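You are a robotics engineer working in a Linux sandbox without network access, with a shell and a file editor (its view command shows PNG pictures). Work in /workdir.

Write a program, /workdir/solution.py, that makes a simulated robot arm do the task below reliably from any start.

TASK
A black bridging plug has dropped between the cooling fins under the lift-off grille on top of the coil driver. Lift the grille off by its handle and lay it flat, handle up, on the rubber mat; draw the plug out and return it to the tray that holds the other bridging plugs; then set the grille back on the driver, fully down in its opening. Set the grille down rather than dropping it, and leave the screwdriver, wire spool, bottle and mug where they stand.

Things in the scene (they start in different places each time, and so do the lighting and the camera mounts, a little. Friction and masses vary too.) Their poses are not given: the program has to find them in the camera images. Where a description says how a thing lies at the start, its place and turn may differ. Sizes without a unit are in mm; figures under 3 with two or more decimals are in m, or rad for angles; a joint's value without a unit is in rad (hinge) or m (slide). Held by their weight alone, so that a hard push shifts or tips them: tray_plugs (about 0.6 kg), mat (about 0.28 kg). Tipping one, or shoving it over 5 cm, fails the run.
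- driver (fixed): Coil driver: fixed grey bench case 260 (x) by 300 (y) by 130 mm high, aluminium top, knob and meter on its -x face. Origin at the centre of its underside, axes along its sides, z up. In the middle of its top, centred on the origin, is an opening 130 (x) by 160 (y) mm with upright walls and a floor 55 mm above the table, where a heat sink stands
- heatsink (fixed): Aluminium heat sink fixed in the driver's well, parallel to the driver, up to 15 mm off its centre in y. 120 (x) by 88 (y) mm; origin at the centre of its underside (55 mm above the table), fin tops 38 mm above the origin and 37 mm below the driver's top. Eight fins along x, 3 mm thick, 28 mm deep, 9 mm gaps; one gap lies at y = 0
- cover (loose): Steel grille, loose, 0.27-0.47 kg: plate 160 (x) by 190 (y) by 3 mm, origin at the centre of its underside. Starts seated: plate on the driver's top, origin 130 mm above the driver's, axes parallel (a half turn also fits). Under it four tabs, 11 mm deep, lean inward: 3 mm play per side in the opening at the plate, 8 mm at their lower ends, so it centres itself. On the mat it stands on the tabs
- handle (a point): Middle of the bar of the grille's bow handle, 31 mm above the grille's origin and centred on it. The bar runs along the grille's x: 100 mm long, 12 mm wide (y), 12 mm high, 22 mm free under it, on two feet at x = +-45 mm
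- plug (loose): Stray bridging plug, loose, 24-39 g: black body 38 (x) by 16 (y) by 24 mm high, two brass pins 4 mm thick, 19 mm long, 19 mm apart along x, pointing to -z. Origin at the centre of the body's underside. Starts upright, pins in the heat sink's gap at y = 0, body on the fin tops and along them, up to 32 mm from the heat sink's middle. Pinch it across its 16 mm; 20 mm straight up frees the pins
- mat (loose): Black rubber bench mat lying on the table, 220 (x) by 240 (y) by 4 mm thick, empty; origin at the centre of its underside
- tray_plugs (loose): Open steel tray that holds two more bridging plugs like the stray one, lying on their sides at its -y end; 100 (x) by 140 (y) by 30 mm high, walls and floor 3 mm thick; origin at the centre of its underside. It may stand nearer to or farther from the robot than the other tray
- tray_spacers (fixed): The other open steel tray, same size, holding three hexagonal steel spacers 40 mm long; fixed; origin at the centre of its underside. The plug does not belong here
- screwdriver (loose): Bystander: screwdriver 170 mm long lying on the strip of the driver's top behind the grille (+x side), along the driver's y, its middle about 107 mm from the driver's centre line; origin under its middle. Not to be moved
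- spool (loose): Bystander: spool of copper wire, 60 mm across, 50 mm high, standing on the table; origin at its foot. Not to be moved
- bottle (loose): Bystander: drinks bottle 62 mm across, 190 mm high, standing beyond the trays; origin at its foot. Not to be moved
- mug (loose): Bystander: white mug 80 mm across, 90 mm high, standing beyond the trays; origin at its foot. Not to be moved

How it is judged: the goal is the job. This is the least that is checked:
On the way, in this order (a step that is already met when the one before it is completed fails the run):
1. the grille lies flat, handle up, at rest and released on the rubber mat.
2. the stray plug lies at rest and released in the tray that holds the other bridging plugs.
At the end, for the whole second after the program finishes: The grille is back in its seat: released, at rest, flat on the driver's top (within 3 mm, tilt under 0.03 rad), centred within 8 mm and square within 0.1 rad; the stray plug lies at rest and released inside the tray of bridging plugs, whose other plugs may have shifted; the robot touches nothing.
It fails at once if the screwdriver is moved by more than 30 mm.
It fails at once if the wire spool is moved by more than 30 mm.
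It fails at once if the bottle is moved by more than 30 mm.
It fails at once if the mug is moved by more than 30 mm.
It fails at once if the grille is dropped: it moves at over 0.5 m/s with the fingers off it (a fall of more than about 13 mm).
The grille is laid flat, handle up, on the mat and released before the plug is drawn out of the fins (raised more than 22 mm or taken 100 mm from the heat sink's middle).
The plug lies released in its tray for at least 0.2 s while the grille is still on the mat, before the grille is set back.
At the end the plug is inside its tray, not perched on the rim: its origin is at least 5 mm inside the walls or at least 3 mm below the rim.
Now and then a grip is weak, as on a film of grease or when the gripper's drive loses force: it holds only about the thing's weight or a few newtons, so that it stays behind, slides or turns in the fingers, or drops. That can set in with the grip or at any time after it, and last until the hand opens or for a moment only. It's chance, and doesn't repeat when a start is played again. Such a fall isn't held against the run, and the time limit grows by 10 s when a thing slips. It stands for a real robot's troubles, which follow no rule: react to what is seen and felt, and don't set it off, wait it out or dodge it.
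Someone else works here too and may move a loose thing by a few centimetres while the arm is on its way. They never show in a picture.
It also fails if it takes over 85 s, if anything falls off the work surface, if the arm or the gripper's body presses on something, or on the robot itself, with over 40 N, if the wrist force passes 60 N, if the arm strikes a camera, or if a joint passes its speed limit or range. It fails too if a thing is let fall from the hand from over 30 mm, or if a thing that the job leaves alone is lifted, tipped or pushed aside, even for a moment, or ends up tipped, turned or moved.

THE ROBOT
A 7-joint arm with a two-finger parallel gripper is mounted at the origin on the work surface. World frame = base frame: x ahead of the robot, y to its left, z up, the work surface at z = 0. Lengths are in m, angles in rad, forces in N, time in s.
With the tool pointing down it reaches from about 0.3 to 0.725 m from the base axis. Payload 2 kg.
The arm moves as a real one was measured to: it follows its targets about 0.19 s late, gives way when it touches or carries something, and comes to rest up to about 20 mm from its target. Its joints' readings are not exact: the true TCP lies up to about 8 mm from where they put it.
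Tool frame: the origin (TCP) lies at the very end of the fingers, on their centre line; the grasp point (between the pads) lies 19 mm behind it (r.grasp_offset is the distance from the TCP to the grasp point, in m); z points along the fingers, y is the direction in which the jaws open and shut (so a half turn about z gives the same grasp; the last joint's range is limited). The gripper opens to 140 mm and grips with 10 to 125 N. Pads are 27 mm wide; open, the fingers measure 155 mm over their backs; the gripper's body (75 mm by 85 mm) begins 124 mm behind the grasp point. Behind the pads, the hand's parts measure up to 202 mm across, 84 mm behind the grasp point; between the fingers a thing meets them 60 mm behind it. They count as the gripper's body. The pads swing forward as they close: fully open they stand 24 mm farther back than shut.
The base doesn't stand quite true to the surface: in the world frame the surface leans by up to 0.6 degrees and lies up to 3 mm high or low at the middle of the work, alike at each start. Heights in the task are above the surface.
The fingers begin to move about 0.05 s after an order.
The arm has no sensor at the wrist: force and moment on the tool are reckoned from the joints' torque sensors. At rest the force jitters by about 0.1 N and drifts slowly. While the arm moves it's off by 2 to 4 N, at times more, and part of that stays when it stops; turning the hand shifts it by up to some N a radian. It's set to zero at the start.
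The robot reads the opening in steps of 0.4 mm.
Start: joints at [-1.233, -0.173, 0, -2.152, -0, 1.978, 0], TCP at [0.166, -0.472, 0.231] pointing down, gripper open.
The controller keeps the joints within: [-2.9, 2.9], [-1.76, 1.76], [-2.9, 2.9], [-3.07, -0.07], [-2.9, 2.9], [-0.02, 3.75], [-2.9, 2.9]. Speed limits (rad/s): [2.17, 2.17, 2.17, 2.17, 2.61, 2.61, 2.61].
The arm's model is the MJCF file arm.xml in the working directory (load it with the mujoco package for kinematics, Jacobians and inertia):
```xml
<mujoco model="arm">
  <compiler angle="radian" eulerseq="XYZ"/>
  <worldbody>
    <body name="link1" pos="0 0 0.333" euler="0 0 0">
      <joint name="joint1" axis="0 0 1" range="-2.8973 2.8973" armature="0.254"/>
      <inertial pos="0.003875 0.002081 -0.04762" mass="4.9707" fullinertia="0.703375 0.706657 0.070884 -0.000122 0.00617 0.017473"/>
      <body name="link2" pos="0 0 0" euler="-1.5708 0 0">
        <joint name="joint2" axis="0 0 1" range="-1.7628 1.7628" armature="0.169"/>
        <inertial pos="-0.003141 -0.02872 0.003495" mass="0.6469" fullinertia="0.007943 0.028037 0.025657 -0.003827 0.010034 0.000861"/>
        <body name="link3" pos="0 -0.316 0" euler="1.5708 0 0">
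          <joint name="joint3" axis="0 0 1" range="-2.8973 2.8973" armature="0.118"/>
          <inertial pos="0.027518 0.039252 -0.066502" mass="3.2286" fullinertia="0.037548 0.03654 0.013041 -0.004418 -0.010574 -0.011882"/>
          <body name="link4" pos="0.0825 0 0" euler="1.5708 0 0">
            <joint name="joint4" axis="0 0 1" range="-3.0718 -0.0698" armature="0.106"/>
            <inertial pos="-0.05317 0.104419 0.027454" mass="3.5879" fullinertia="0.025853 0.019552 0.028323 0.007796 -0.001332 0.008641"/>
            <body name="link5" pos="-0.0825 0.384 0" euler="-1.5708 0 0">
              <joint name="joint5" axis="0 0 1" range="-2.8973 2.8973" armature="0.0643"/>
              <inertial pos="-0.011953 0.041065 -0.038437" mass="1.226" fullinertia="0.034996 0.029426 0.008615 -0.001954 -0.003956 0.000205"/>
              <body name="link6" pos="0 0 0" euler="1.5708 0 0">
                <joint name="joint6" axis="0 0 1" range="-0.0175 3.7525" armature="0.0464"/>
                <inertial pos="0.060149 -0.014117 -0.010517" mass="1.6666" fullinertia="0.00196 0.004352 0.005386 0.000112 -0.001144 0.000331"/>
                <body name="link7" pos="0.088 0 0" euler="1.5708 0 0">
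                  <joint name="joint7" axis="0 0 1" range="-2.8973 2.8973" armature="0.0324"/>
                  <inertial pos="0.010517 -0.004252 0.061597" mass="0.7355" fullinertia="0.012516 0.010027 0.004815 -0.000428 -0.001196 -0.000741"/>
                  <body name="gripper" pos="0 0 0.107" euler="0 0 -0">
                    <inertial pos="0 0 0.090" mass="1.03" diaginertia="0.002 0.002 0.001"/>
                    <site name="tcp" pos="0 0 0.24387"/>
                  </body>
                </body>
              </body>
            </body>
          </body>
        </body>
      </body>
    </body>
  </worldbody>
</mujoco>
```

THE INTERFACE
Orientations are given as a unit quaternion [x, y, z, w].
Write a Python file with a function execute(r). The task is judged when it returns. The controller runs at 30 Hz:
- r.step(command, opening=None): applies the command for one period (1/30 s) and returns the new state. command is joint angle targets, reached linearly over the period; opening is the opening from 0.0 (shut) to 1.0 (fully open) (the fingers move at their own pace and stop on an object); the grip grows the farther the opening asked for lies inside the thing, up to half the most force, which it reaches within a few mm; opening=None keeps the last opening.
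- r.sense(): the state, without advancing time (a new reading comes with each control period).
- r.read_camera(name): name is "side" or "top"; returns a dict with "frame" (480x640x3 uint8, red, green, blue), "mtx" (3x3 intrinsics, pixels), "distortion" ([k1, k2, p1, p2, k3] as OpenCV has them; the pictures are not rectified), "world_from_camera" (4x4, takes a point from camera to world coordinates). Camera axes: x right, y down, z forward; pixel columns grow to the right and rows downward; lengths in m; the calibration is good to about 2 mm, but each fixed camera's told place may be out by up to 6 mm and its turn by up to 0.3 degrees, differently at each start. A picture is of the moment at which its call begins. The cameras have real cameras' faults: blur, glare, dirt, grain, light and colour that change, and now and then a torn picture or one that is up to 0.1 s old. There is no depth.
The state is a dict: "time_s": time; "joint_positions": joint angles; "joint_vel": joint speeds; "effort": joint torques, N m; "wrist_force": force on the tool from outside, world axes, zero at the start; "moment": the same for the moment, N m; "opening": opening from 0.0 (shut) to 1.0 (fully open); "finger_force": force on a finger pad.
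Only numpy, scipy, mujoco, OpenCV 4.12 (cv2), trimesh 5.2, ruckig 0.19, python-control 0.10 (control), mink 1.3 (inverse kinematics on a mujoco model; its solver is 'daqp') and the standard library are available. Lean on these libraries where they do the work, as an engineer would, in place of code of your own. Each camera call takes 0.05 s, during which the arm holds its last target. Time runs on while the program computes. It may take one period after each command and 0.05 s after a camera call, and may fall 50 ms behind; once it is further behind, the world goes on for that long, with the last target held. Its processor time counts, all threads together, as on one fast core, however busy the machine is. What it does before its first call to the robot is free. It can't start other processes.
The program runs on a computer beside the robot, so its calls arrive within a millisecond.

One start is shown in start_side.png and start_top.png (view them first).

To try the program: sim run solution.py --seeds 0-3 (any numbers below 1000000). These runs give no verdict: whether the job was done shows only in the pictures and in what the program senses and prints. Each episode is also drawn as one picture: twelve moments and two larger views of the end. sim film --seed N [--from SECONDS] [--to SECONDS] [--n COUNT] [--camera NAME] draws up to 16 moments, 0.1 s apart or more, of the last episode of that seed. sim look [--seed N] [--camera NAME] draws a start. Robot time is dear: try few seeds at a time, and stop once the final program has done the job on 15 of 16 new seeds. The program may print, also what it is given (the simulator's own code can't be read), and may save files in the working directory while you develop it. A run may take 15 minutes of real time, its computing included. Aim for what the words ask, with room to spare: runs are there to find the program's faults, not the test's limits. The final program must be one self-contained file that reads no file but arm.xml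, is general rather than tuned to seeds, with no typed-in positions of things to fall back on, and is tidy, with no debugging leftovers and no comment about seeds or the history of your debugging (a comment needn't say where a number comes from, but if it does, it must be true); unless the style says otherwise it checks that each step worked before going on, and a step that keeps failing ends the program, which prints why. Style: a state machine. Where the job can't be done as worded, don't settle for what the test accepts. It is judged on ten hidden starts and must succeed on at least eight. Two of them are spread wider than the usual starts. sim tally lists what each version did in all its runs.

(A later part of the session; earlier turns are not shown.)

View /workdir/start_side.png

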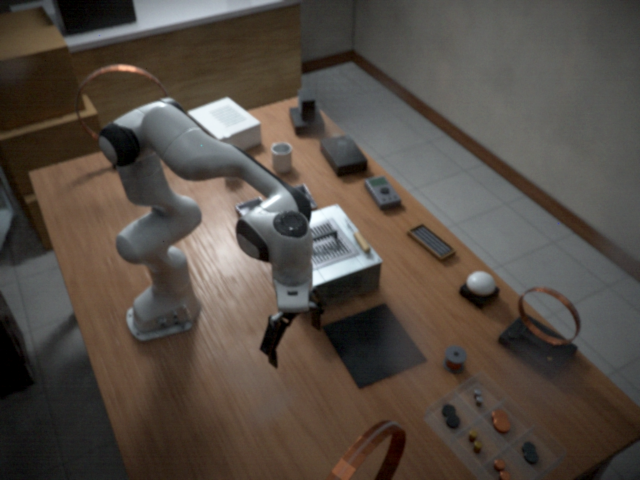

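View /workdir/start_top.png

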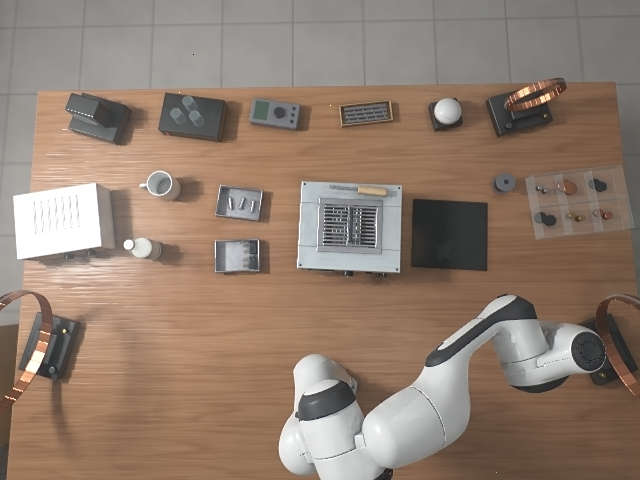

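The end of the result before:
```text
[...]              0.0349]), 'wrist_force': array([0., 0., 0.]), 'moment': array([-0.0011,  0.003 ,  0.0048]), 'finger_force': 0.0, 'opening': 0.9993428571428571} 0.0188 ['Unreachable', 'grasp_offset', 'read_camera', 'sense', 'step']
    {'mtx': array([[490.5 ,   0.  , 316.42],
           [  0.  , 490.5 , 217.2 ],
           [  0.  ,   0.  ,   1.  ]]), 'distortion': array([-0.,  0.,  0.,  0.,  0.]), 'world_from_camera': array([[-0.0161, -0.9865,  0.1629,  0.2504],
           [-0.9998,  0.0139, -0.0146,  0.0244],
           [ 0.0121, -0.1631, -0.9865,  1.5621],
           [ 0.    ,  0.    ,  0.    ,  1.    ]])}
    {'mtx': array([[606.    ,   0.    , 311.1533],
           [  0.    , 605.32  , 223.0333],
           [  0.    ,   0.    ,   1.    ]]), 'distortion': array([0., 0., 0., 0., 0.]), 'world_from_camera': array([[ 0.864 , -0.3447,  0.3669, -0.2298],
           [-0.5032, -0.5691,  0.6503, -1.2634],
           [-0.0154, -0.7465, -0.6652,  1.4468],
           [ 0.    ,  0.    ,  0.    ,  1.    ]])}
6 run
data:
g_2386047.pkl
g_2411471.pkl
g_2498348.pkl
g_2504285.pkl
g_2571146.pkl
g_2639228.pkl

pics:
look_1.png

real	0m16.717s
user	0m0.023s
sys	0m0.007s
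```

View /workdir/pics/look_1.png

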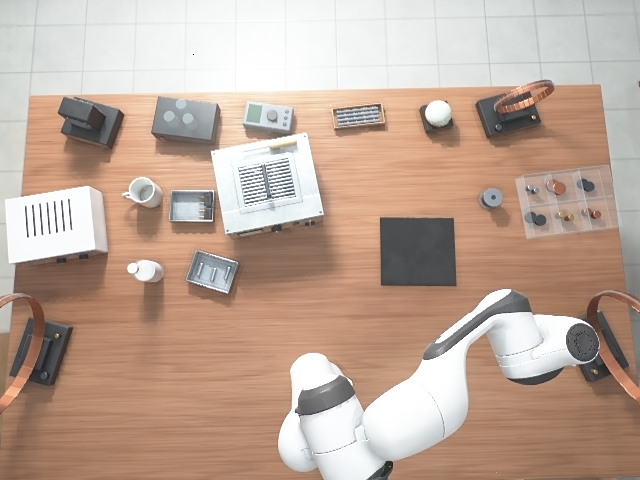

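```bash
cd /workdir; cat > v.py <<'E'
import numpy as np,cv2,pickle
ids=[2571146,2386047,2498348,2639228,2411471,2504285]
D=[pickle.load(open(f'data/g_{i}.pkl','rb')) for i in ids]
def ortho(c,fr,z,x0,x1,y0,y1,res):
    xs=np.arange(x1,x0,-res);ys=np.arange(y1,y0,-res)
    Y,X=np.meshgrid(ys,xs);P=np.stack([X,Y,np.full_like(X,z)],-1)
    T=c['world_from_camera'];p=(P-T[:3,3])@T[:3,:3];p=p@c['mtx'].T
    return cv2.remap(fr,(p[...,0]/p[...,2]).astype('f4'),(p[...,1]/p[...,2]).astype('f4'),cv2.INTER_CUBIC)
if __name__=='__main__':
  ims=[ortho(d['top'][0],d['top'][0]['frame'],0.03,.28,.85,-.65,.65,.0009) for d in D]
  cv2.imwrite('a.png',np.vstack(ims[:3])[...,::-1]);cv2.imwrite('b.png',np.vstack(ims[3:])[...,::-1])
  cv2.imwrite('c.png',np.vstack([np.hstack([d['side'][0]['frame'] for d in D[i:i+3]]) for i in (0,3)])[...,::-1])
E
python v.py
```

View /workdir/a.png

View /workdir/b.png

View /workdir/c.png

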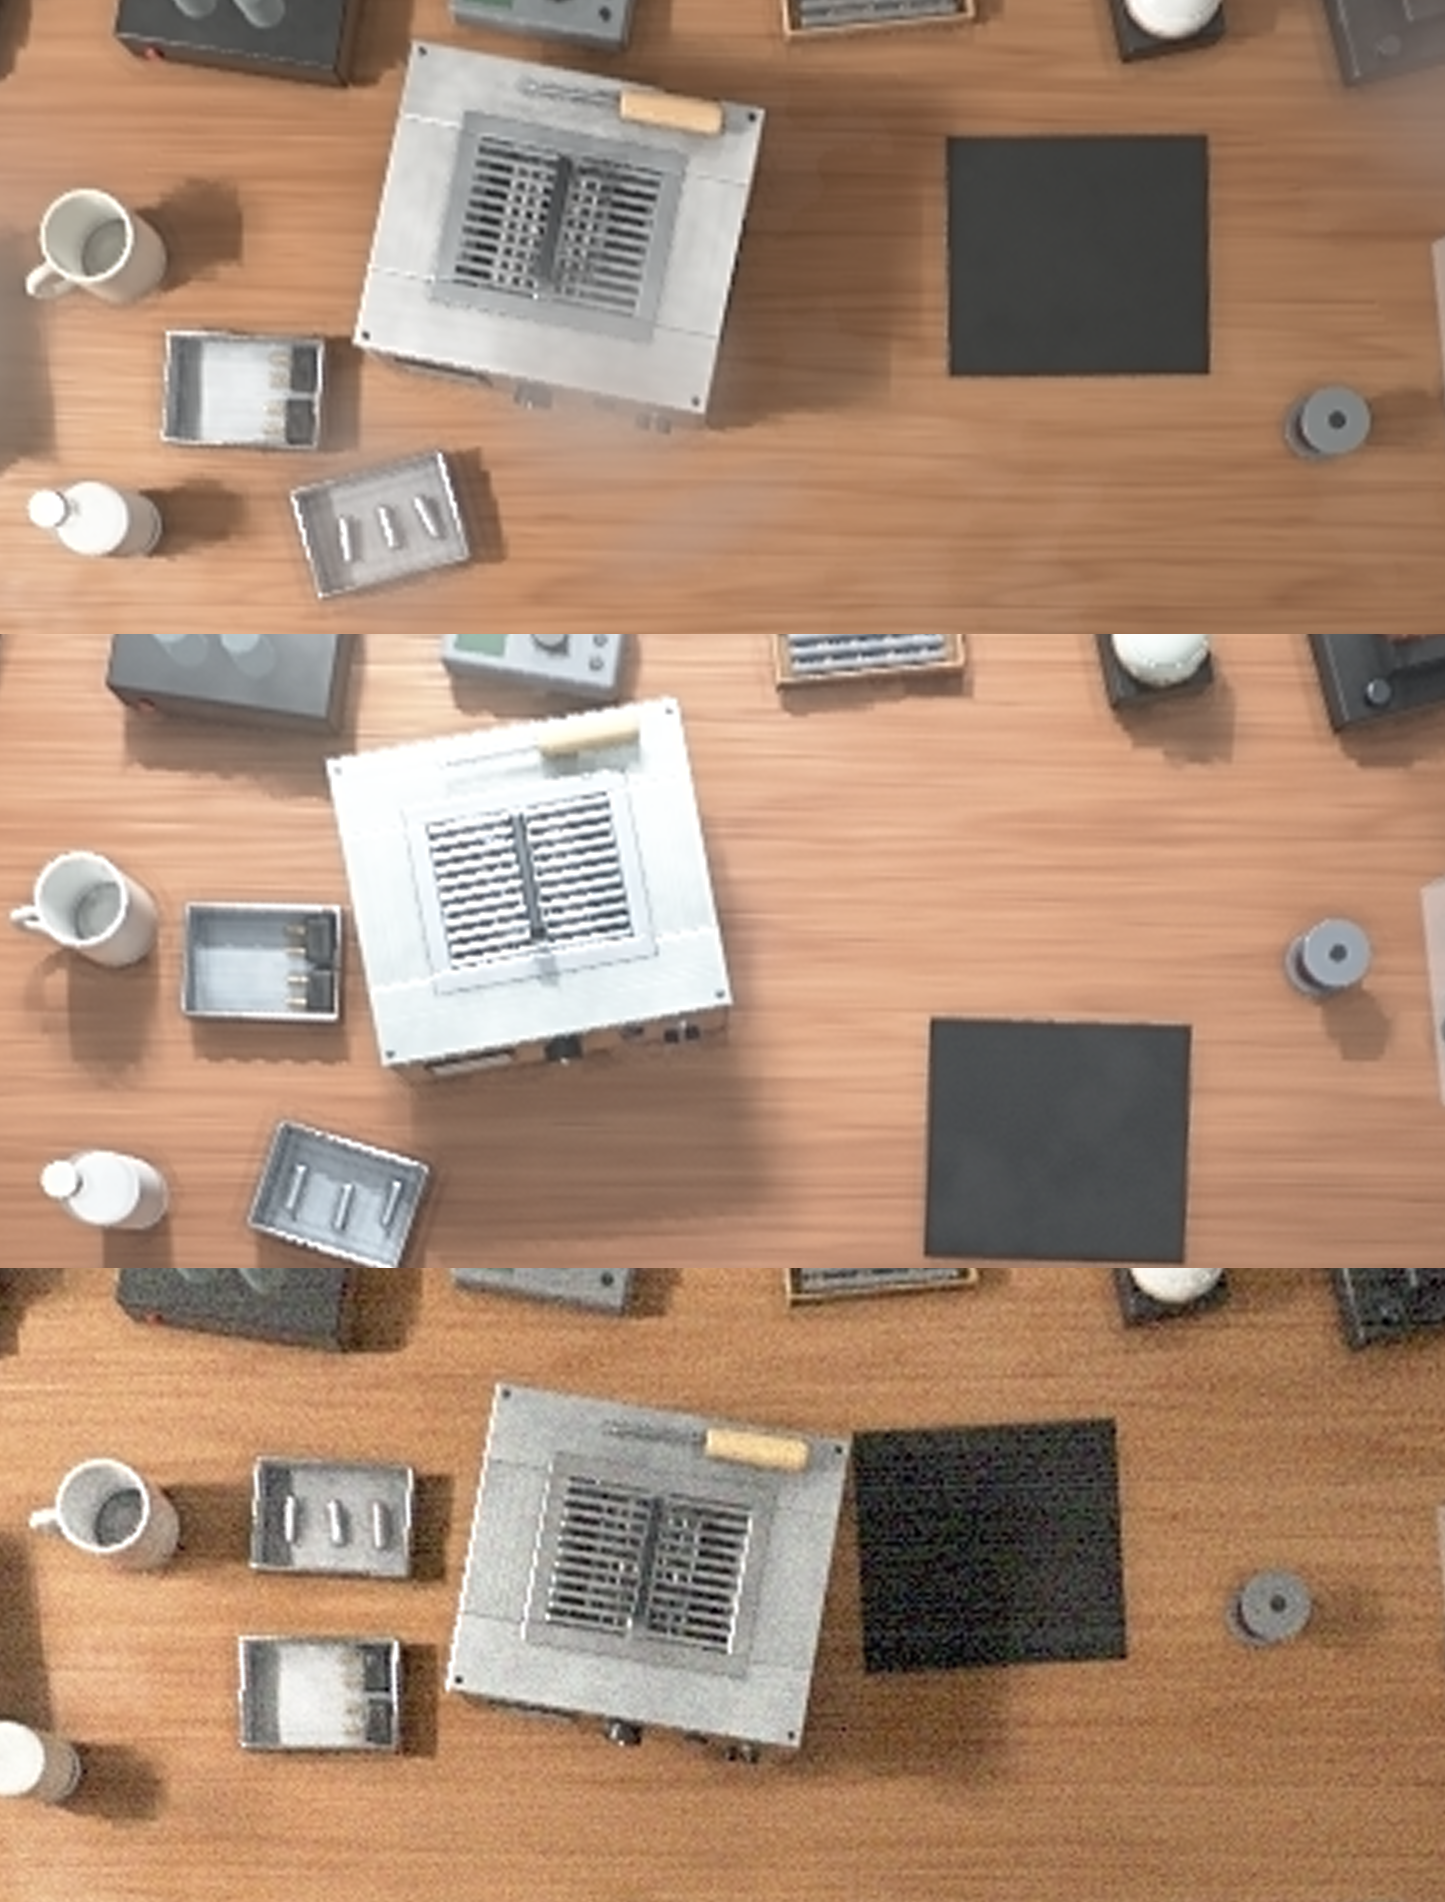

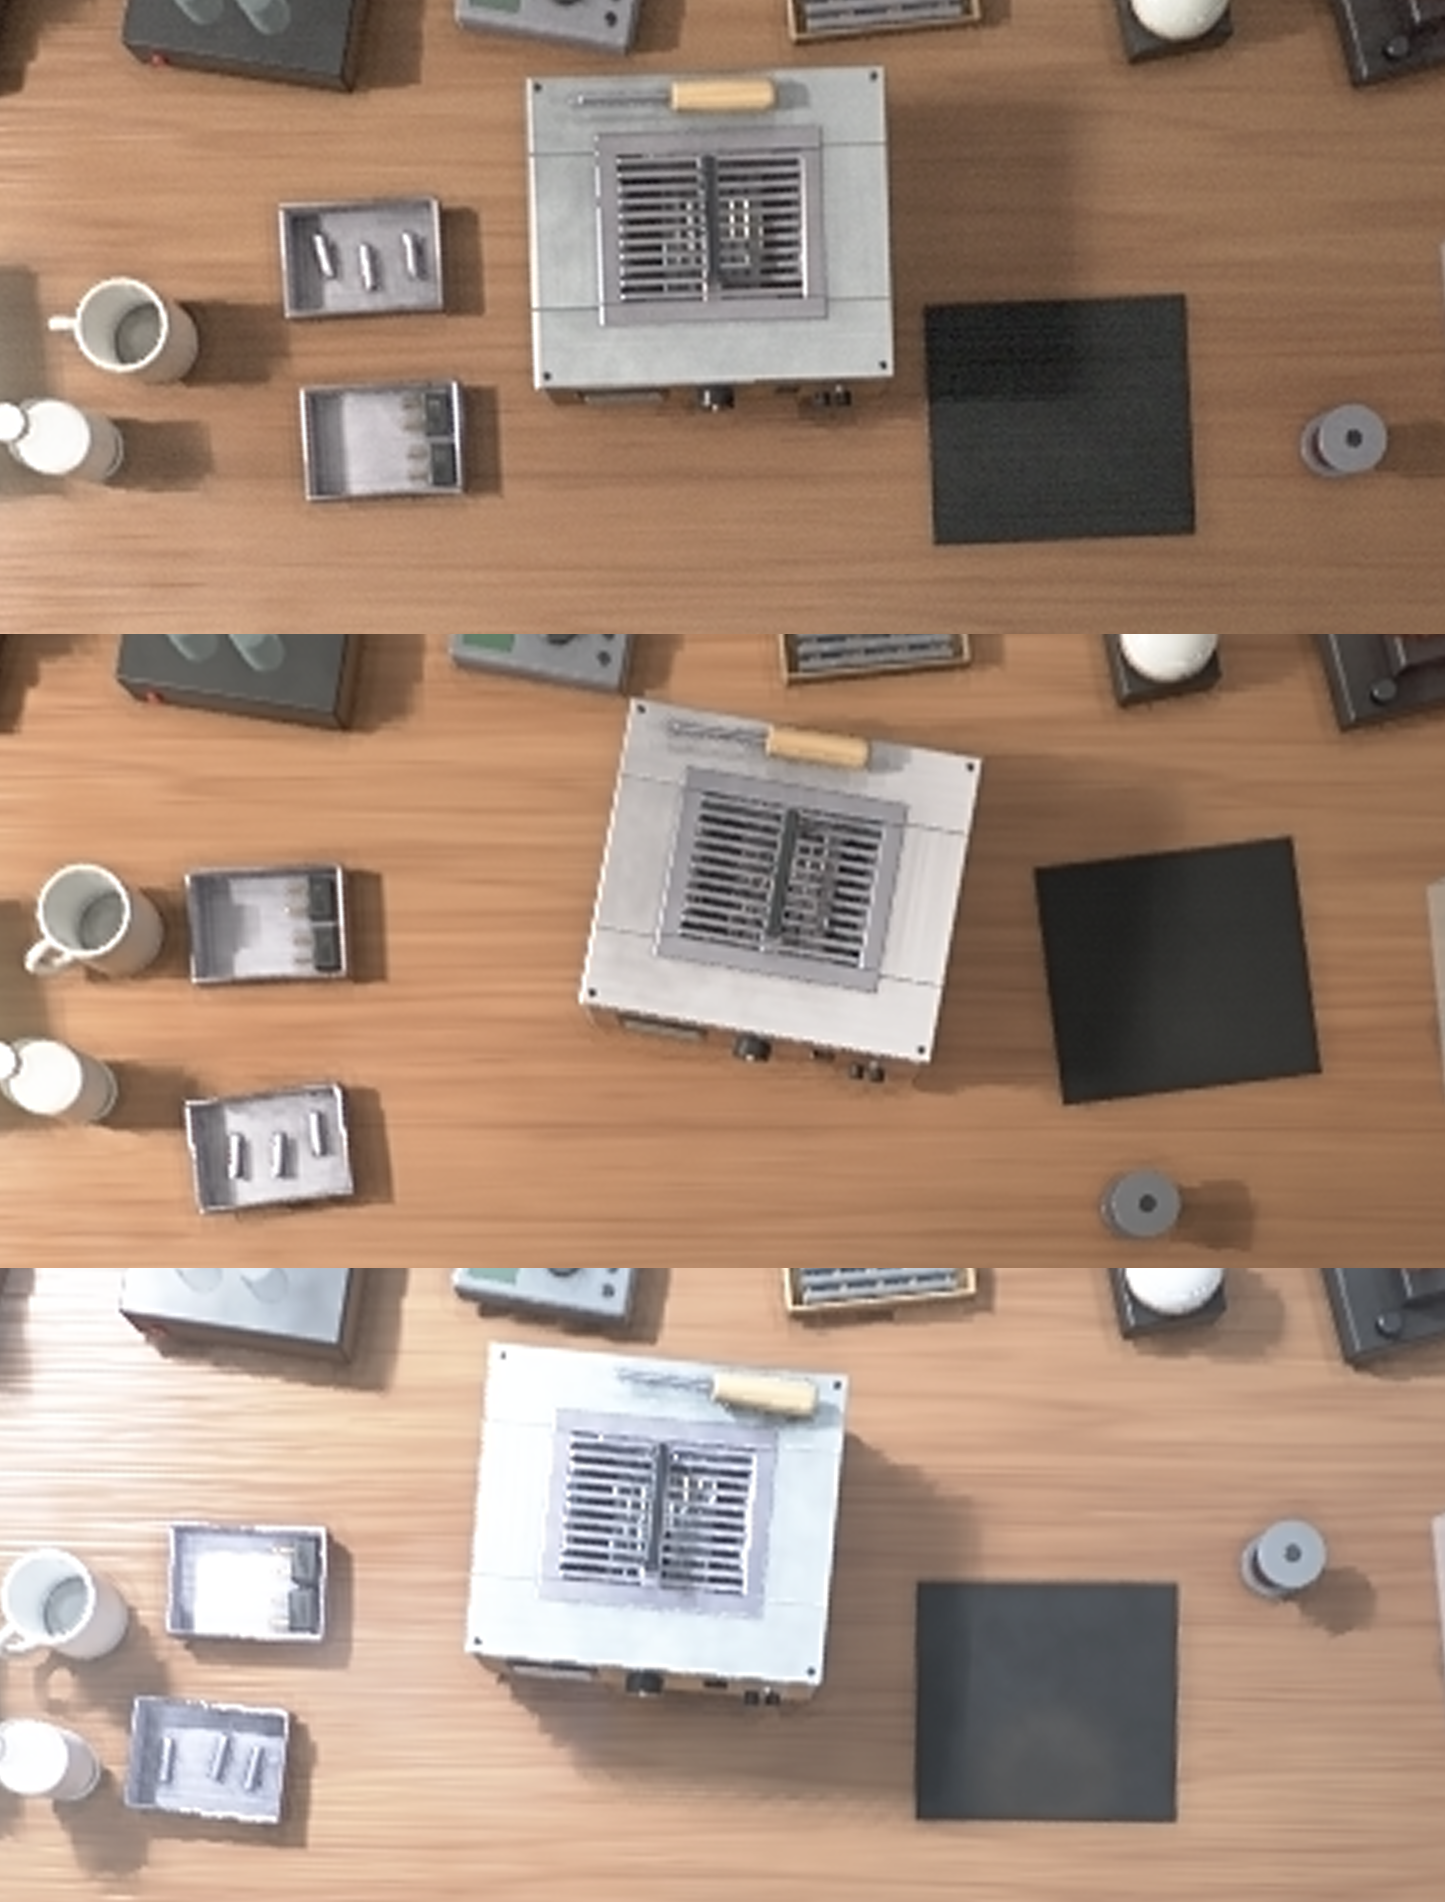

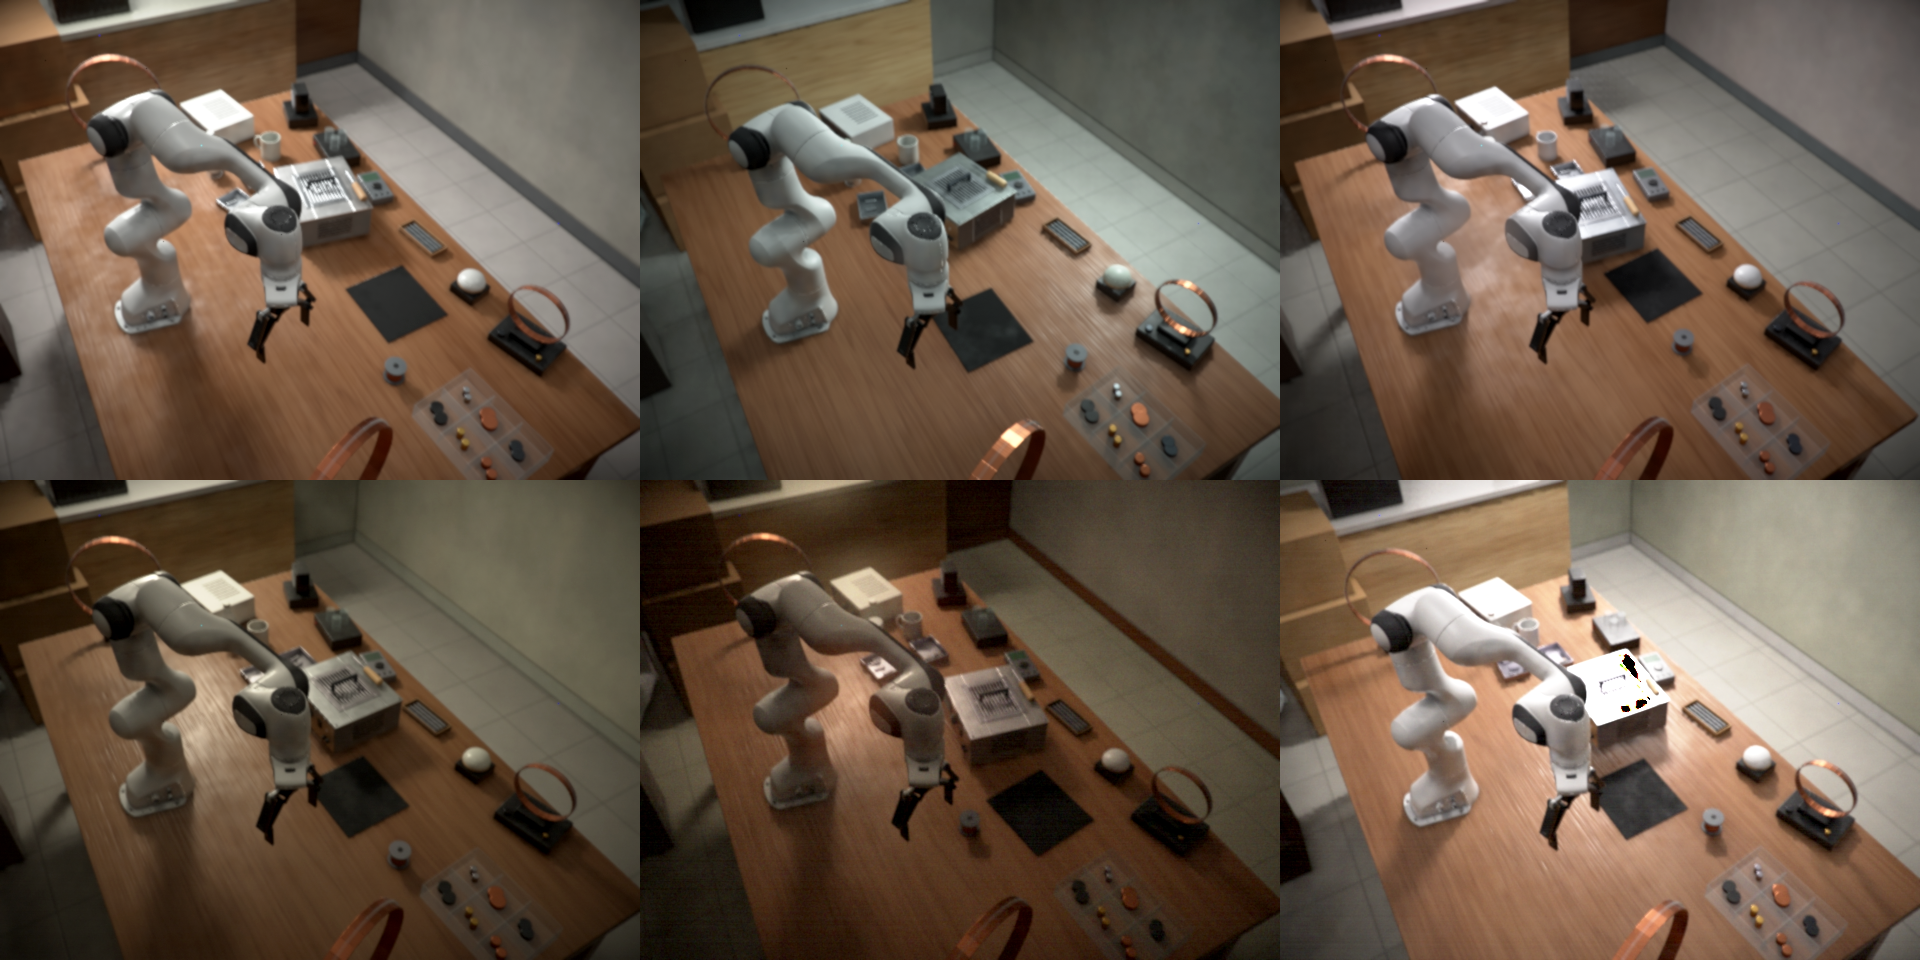

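```bash
cd /workdir; cat > per.py <<'E'
import cv2
import numpy as np
cv2.setNumThreads(1)

def rot2(a):
    return np.array([[np.cos(a), -np.sin(a)], [np.sin(a), np.cos(a)]])

class View:
    """One picture with its calibration; `hidden` marks the pixels that the arm covers."""

    def __init__(self, shots, balls=()):
        frames = [s["frame"] for s in shots]
        stack = np.sort(np.array(frames), axis=0) if len(frames) > 3 else None
        if stack is not None:
            self.rgb = stack[1:-1].mean(axis=0, dtype=np.float32)
        else:
            a, b, c = frames
            self.rgb = np.maximum(np.minimum(a, b), np.minimum(np.maximum(a, b), c)).astype(np.float32)
        self.mtx, self.dist = np.array(shots[0]["mtx"]), np.array(shots[0]["distortion"])
        self.pose = np.array(shots[0]["world_from_camera"])
        self.hidden = np.zeros(self.rgb.shape[:2], np.float32)
        for centre, radius in balls:
            depth = (centre - self.pose[:3, 3]) @ self.pose[:3, 2]
            u, v = self.project(centre)
            cv2.circle(self.hidden, (int(u), int(v)), int(radius * self.mtx[0, 0] / depth + 2), 1.0, -1)

    def project(self, points):
        p = (points - self.pose[:3, 3]) @ self.pose[:3, :3]
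        x, y = p[..., 0] / p[..., 2], p[..., 1] / p[..., 2]
        k1, k2, p1, p2, k3 = self.dist
        if np.any(self.dist):
            r2 = x * x + y * y
            k = 1 + r2 * (k1 + r2 * (k2 + r2 * k3))
            x, y = x * k + 2 * p1 * x * y + p2 * (r2 + 2 * x * x), y * k + p1 * (r2 + 2 * y * y) + 2 * p2 * x * y
        return np.stack([self.mtx[0, 0] * x + self.mtx[0, 2], self.mtx[1, 1] * y + self.mtx[1, 2]], -1)

    def sample(self, xy, z):
        """Colours and visibility at a 2-D array of places on the level plane at height z."""
        uv = self.project(np.dstack([xy, np.full(xy.shape[:2], z)])).astype(np.float32)
        rgb = cv2.remap(self.rgb, uv, None, cv2.INTER_LINEAR, borderMode=cv2.BORDER_REPLICATE)
        return rgb, cv2.remap(self.hidden, uv, None, cv2.INTER_NEAREST, borderValue=1.0) < 0.5

    def plan(self, pose, z, half, res):
        """Plan view about pose (x, y, yaw): rows run along its x, columns along its y."""
        xs, ys = (np.arange(-round(h / res), round(h / res) + 1) * res for h in half)
        local = np.dstack(np.meshgrid(xs, ys, indexing="ij"))
        return (*self.sample(local @ rot2(pose[2]).T + pose[:2], z), local)

def channels(rgb):
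    """Log brightness and redness: the wooden bench is red, steel and rubber are not."""
    log = np.log(rgb + 20.0)
    return np.dstack([log.mean(axis=2), 2.0 * (log[..., 0] - log[..., 2])])

def search_rectangles(view, size, z, centre, half, yaws, res, count=1, shade=0.0):
    """Best-scoring places of a level rectangle: straight edges all round, and no wood inside."""
    rgb, seen, local = view.plan(np.array([*centre, 0.0]), z, np.add(half, np.hypot(*size) / 2 + 3*res), res)
    ch = cv2.GaussianBlur(channels(rgb), (0, 0), 0.7)
    seen = seen.astype(np.float32)
    gx, gy = (cv2.Sobel(ch, cv2.CV_32F, *d, scale=0.25) * seen[..., None] for d in ((0, 1), (1, 0)))
    wood = np.clip(ch[..., 1] / max(np.percentile(ch[..., 1], 75), 0.2), 0, 1)
    layers = np.dstack([gx, gy]); 
    rows, cols = seen.shape
    nx, ny = (int(round(s / res / 2)) for s in size)
    side = int(np.hypot(rows, cols)) 
    found = []
    for yaw in yaws:
        c, s = np.cos(yaw), np.sin(yaw)
        h, w = int(rows * abs(c) + cols * abs(s)), int(cols * abs(c) + rows * abs(s))
        back = np.array([[c, s, 0], [-s, c, 0]])
        back[:, 2] = np.array([cols - 1, rows - 1]) / 2 - back[:, :2] @ [(w - 1) / 2, (h - 1) / 2]
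        turn = lambda im: cv2.warpAffine(im, back, (w, h), flags=cv2.INTER_LINEAR | cv2.WARP_INVERSE_MAP)
        def strength(g, box):
            g = cv2.blur(turn(g), box)
            return cv2.sqrt(np.minimum(cv2.magnitude(g[..., 0], g[..., 1]), 0.6))
        ex = strength(np.float32(c) * gx + np.float32(s) * gy, (2 * ny - 1, 1))
        ey = strength(np.float32(c) * gy - np.float32(s) * gx, (1, 2 * nx - 1))
        inner = (slice(nx, h - nx), slice(ny, w - ny))
        score = (ex[:-2 * nx, inner[1]] + ex[2 * nx:, inner[1]] + ey[inner[0], :-2 * ny] + ey[inner[0], 2 * ny:]) / 4
        score -= 0.5 * cv2.blur(turn(wood), (2 * ny - 1, 2 * nx - 1))[inner]
        for _ in range(count + 3):
            _, best, _, (j, i) = cv2.minMaxLoc(score)
            col, row = back @ [j + ny, i + nx, 1]
            offset = (np.array([row, col]) - [(rows - 1) / 2, (cols - 1) / 2]) * res
            if np.all(np.abs(offset) <= half):
                found.append((best, np.array([*(offset + centre), yaw])))
            score[max(i - nx, 0):i + nx, max(j - ny, 0):j + ny] = -1
    picks = []
    for best, pose in sorted(found, key=lambda f: -f[0]):
        if len(picks) < count and all(np.linalg.norm(pose[:2] - p[:2]) > min(size) * 0.9 for _, p in picks):
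            picks.append((best, pose))
    return picks

def fit_rectangle(view, size, z, pose, reach=0.009):
    """Refine a rectangle's pose on its edges. Returns the pose and the share of each side that agrees."""
    normals = np.repeat([[1, 0], [-1, 0], [0, 1], [0, -1]], 12, axis=0).astype(float)
    along = normals[:, ::-1] * np.tile(np.linspace(-0.8, 0.8, 12), 4)[:, None]
    points = (normals + along) * np.array(size) / 2
    jac = np.column_stack([normals, points[:, 0] * normals[:, 1] - points[:, 1] * normals[:, 0]])
    pose = np.array(pose, float)
    for span in (reach, 0.006, 0.005):
        steps = np.arange(-span - 0.002, span + 0.0021, 0.0005)
        rays = points[:, None] + normals[:, None] * steps[:, None]
        grad, seen = 0, True
        for shift in (-0.003, 0, 0.003):
            rgb, ok = view.sample((rays + shift * normals[:, None, ::-1]) @ rot2(pose[2]).T + pose[:2], z)
            lin = np.dstack([rgb.mean(axis=2), 2 * (rgb[..., 0] - rgb[..., 2])])
            grad, seen = grad + (lin[:, 8:] - lin[:, :-8]) / 3, seen & ok.all(axis=1)
        grad = np.linalg.norm(grad, axis=2)
        offset = steps[4:-4][grad.argmax(axis=1)]
        usable = seen & (grad.max(axis=1) > 6)
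        weight, delta = usable * 1.0, np.zeros(3)
        for scale in (0.004, 0.003, 0.002, 0.0015, 0.0015):
            delta = np.linalg.solve(jac.T @ (jac * weight[:, None]) + np.diag([1e-2, 1e-2, 1e-4]), jac.T @ (weight * offset))
            weight = usable / (1 + ((offset - jac @ delta) / scale) ** 2)
        pose += [*(rot2(pose[2]) @ delta[:2]), delta[2]]
    return pose, (usable & (np.abs(offset - jac @ delta) < 0.003)).reshape(4, -1).mean(axis=1)
E
cat > t1.py <<'E'
from per import *
from v import D
import time
np.set_printoptions(precision=4,suppress=True)
ims=[]
for d in D:
    t=time.process_time();v=View(d['top']); im=cv2.resize(v.rgb,None,fx=3,fy=3,interpolation=cv2.INTER_CUBIC).clip(0,255).astype('u1')
    print('--')
    for size,z,n,res in (((.26,.3),.13,1,.005),((.22,.24),.004,1,.005),((.098,.138),.03,2,.004)):
        t=time.process_time()
        for sc,p in search_rectangles(v,size,z,(.52,0),(.22,.58),np.arange(-.6,.61,.05),res,n+1):
            p2,q=fit_rectangle(v,size,z,p)
            print(size,round(sc,2),p,p2,q,round(time.process_time()-t,3))
            c=np.array([[1,1],[1,-1],[-1,-1],[-1,1]])*size/2@rot2(p2[2]).T+p2[:2]
            uv=v.project(np.c_[c,[z]*4])*3+1
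            cv2.polylines(im,[(uv*16).astype('i4')],True,(0,255,0),1,cv2.LINE_AA,4)
    ims.append(im[330:960,400:1600])
cv2.imwrite('a.png',np.vstack([np.hstack(ims[i:i+2]) for i in (0,2,4)])[...,::-1])
E
python t1.py
```

View /workdir/a.png

```text
--
(0.26, 0.3) 0.69 [ 0.6218  0.1375 -0.2   ] [ 0.6205  0.1381 -0.1963] [1. 1. 1. 1.] 0.087
(0.26, 0.3) 0.22 [ 0.56 -0.34  0.  ] [ 0.5659 -0.3388 -0.0116] [0.75   0.0833 0.8333 0.0833] 0.09
(0.22, 0.24) 0.73 [ 0.625 -0.325  0.   ] [ 0.6266 -0.3256  0.0107] [1. 1. 1. 1.] 0.067
(0.22, 0.24) 0.5 [ 0.6923  0.1863 -0.15  ] [ 0.6968  0.1855 -0.184 ] [0.3333 0.1667 1.     0.0833] 0.069
(0.098, 0.138) 0.6 [0.5   0.428 0.   ] [ 0.5001  0.4303 -0.035 ] [1.     1.     0.9167 0.6667] 0.075
(0.098, 0.138) 0.53 [0.3797 0.3068 0.25  ] [0.3795 0.3073 0.2784] [1.  1.  0.5 1. ] 0.077
(0.098, 0.138) 0.42 [ 0.5724  0.2587 -0.2   ] [ 0.5735  0.2564 -0.2001] [0.25   1.     1.     0.1667] 0.079
--
(0.26, 0.3) 0.69 [0.6015 0.1645 0.2   ] [0.6023 0.1635 0.1816] [1. 1. 1. 1.] 0.076
(0.26, 0.3) 0.22 [ 0.355 -0.32   0.   ] [ 0.3533 -0.3203 -0.0278] [0.8333 0.1667 0.8333 0.0833] 0.078
(0.22, 0.24) 0.73 [ 0.395 -0.305  0.   ] [ 0.3963 -0.3067 -0.0267] [1. 1. 1. 1.] 0.067
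(0.22, 0.24) 0.49 [0.5922 0.2081 0.15  ] [0.5923 0.2114 0.1565] [0.0833 0.8333 0.9167 0.0833] 0.069
(0.098, 0.138) 0.68 [ 0.3404  0.3466 -0.3   ] [ 0.3436  0.3454 -0.3016] [0.5833 1.     0.6667 1.    ] 0.077
(0.098, 0.138) 0.67 [0.552 0.416 0.   ] [0.5571 0.4146 0.0192] [0.8333 0.75   0.8333 0.8333] 0.079
(0.098, 0.138) 0.45 [0.5186 0.2487 0.2   ] [0.5216 0.2469 0.1761] [0.25   1.     1.     0.3333] 0.081
--
(0.26, 0.3) 0.73 [ 0.5626  0.0644 -0.15  ] [ 0.5613  0.0649 -0.1685] [0.75 1.   1.   1.  ] 0.079
(0.26, 0.3) 0.29 [ 0.545 -0.18   0.   ] [ 0.5467 -0.1858  0.0609] [0.9167 0.4167 0.1667 0.8333] 0.081
(0.22, 0.24) 0.7 [ 0.6048 -0.2436  0.05  ] [ 0.6063 -0.2451  0.0514] [1.     1.     0.9167 1.    ] 0.069
(0.22, 0.24) 0.55 [ 0.5615  0.1166 -0.2   ] [ 0.56    0.1171 -0.1899] [0.5    0.1667 0.9167 0.    ] 0.071
(0.098, 0.138) 0.68 [0.468 0.36  0.   ] [0.4684 0.3641 0.0333] [0.8333 0.9167 0.9167 0.6667] 0.078
(0.098, 0.138) 0.66 [ 0.6256  0.3492 -0.05  ] [ 0.6261  0.3517 -0.0352] [0.6667 1.     0.5833 0.9167] 0.08
(0.098, 0.138) 0.46 [ 0.4737 -0.0069 -0.2   ] [ 0.4783 -0.0093 -0.1686] [0.1667 1.     0.25   1.    ] 0.082
--
(0.26, 0.3) 0.71 [0.6219 0.0151 0.05  ] [0.6209 0.0119 0.0349] [0.75 1.   1.   1.  ] 0.078
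(0.26, 0.3) 0.2 [ 0.485 -0.24   0.   ] [ 0.4859 -0.2422  0.0432] [0.     0.8333 0.4167 0.8333] 0.08
(0.22, 0.24) 0.69 [ 0.4779 -0.31    0.05  ] [ 0.4762 -0.3089  0.0433] [1. 1. 1. 1.] 0.07
(0.22, 0.24) 0.55 [0.615 0.055 0.   ] [0.6152 0.0542 0.0075] [0.3333 0.5    1.     0.    ] 0.072
(0.098, 0.138) 0.67 [0.62   0.3234 0.05  ] [0.6185 0.3236 0.0585] [0.5833 1.     0.75   1.    ] 0.078
(0.098, 0.138) 0.64 [0.456 0.304 0.   ] [0.4555 0.3083 0.0881] [0.9167 0.8333 0.9167 0.75  ] 0.08
(0.098, 0.138) 0.48 [0.732 0.108 0.   ] [0.7327 0.1061 0.0282] [1.     0.4167 1.     0.0833] 0.082
--
(0.26, 0.3) 0.7 [ 0.6047 -0.0478 -0.2   ] [ 0.6031 -0.048  -0.1706] [1. 1. 1. 1.] 0.075
(0.26, 0.3) 0.26 [ 0.4892 -0.3485  0.15  ] [ 0.4931 -0.3465  0.1242] [0.75   0.     0.0833 0.8333] 0.077
(0.22, 0.24) 0.68 [ 0.5499 -0.4152  0.15  ] [ 0.5523 -0.4162  0.1256] [1. 1. 1. 1.] 0.068
(0.22, 0.24) 0.54 [ 0.6082 -0.0051 -0.2   ] [ 0.6069 -0.0057 -0.2009] [0.25   0.3333 0.8333 0.0833] 0.07
(0.098, 0.138) 0.69 [0.3889 0.4049 0.1   ] [0.3878 0.407  0.1255] [0.5833 0.9167 0.75   1.    ] 0.077
(0.098, 0.138) 0.66 [0.5914 0.4141 0.05  ] [0.5898 0.4113 0.0565] [0.9167 1.     1.     0.9167] 0.079
(0.098, 0.138) 0.45 [ 0.5228 -0.1271 -0.2   ] [ 0.5242 -0.1262 -0.1686] [0.3333 1.     0.1667 1.    ] 0.081
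--
(0.26, 0.3) 0.66 [ 0.6063  0.0592 -0.1   ] [ 0.6041  0.0577 -0.0861] [1. 1. 1. 1.] 0.077
(0.26, 0.3) 0.31 [ 0.4808 -0.2333 -0.05  ] [ 0.4761 -0.2316 -0.0104] [0.4167 1.     0.1667 0.8333] 0.079
(0.22, 0.24) 0.73 [ 0.465 -0.295  0.   ] [ 0.4638 -0.2968 -0.0058] [1. 1. 1. 1.] 0.068
(0.22, 0.24) 0.52 [ 0.5935  0.0188 -0.05  ] [ 0.5991  0.0209 -0.0734] [0.0833 1.     0.5833 1.    ] 0.07
(0.098, 0.138) 0.6 [ 0.4075  0.4615 -0.1   ] [ 0.4073  0.4647 -0.1369] [0.9167 1.     0.9167 1.    ] 0.077
(0.098, 0.138) 0.55 [0.568 0.424 0.   ] [ 0.5683  0.4261 -0.0234] [1.     0.75   1.     0.5833] 0.079
(0.098, 0.138) 0.44 [ 0.5276 -0.0249 -0.1   ] [ 0.531  -0.0241 -0.0906] [0.25   1.     0.0833 1.    ] 0.081
```

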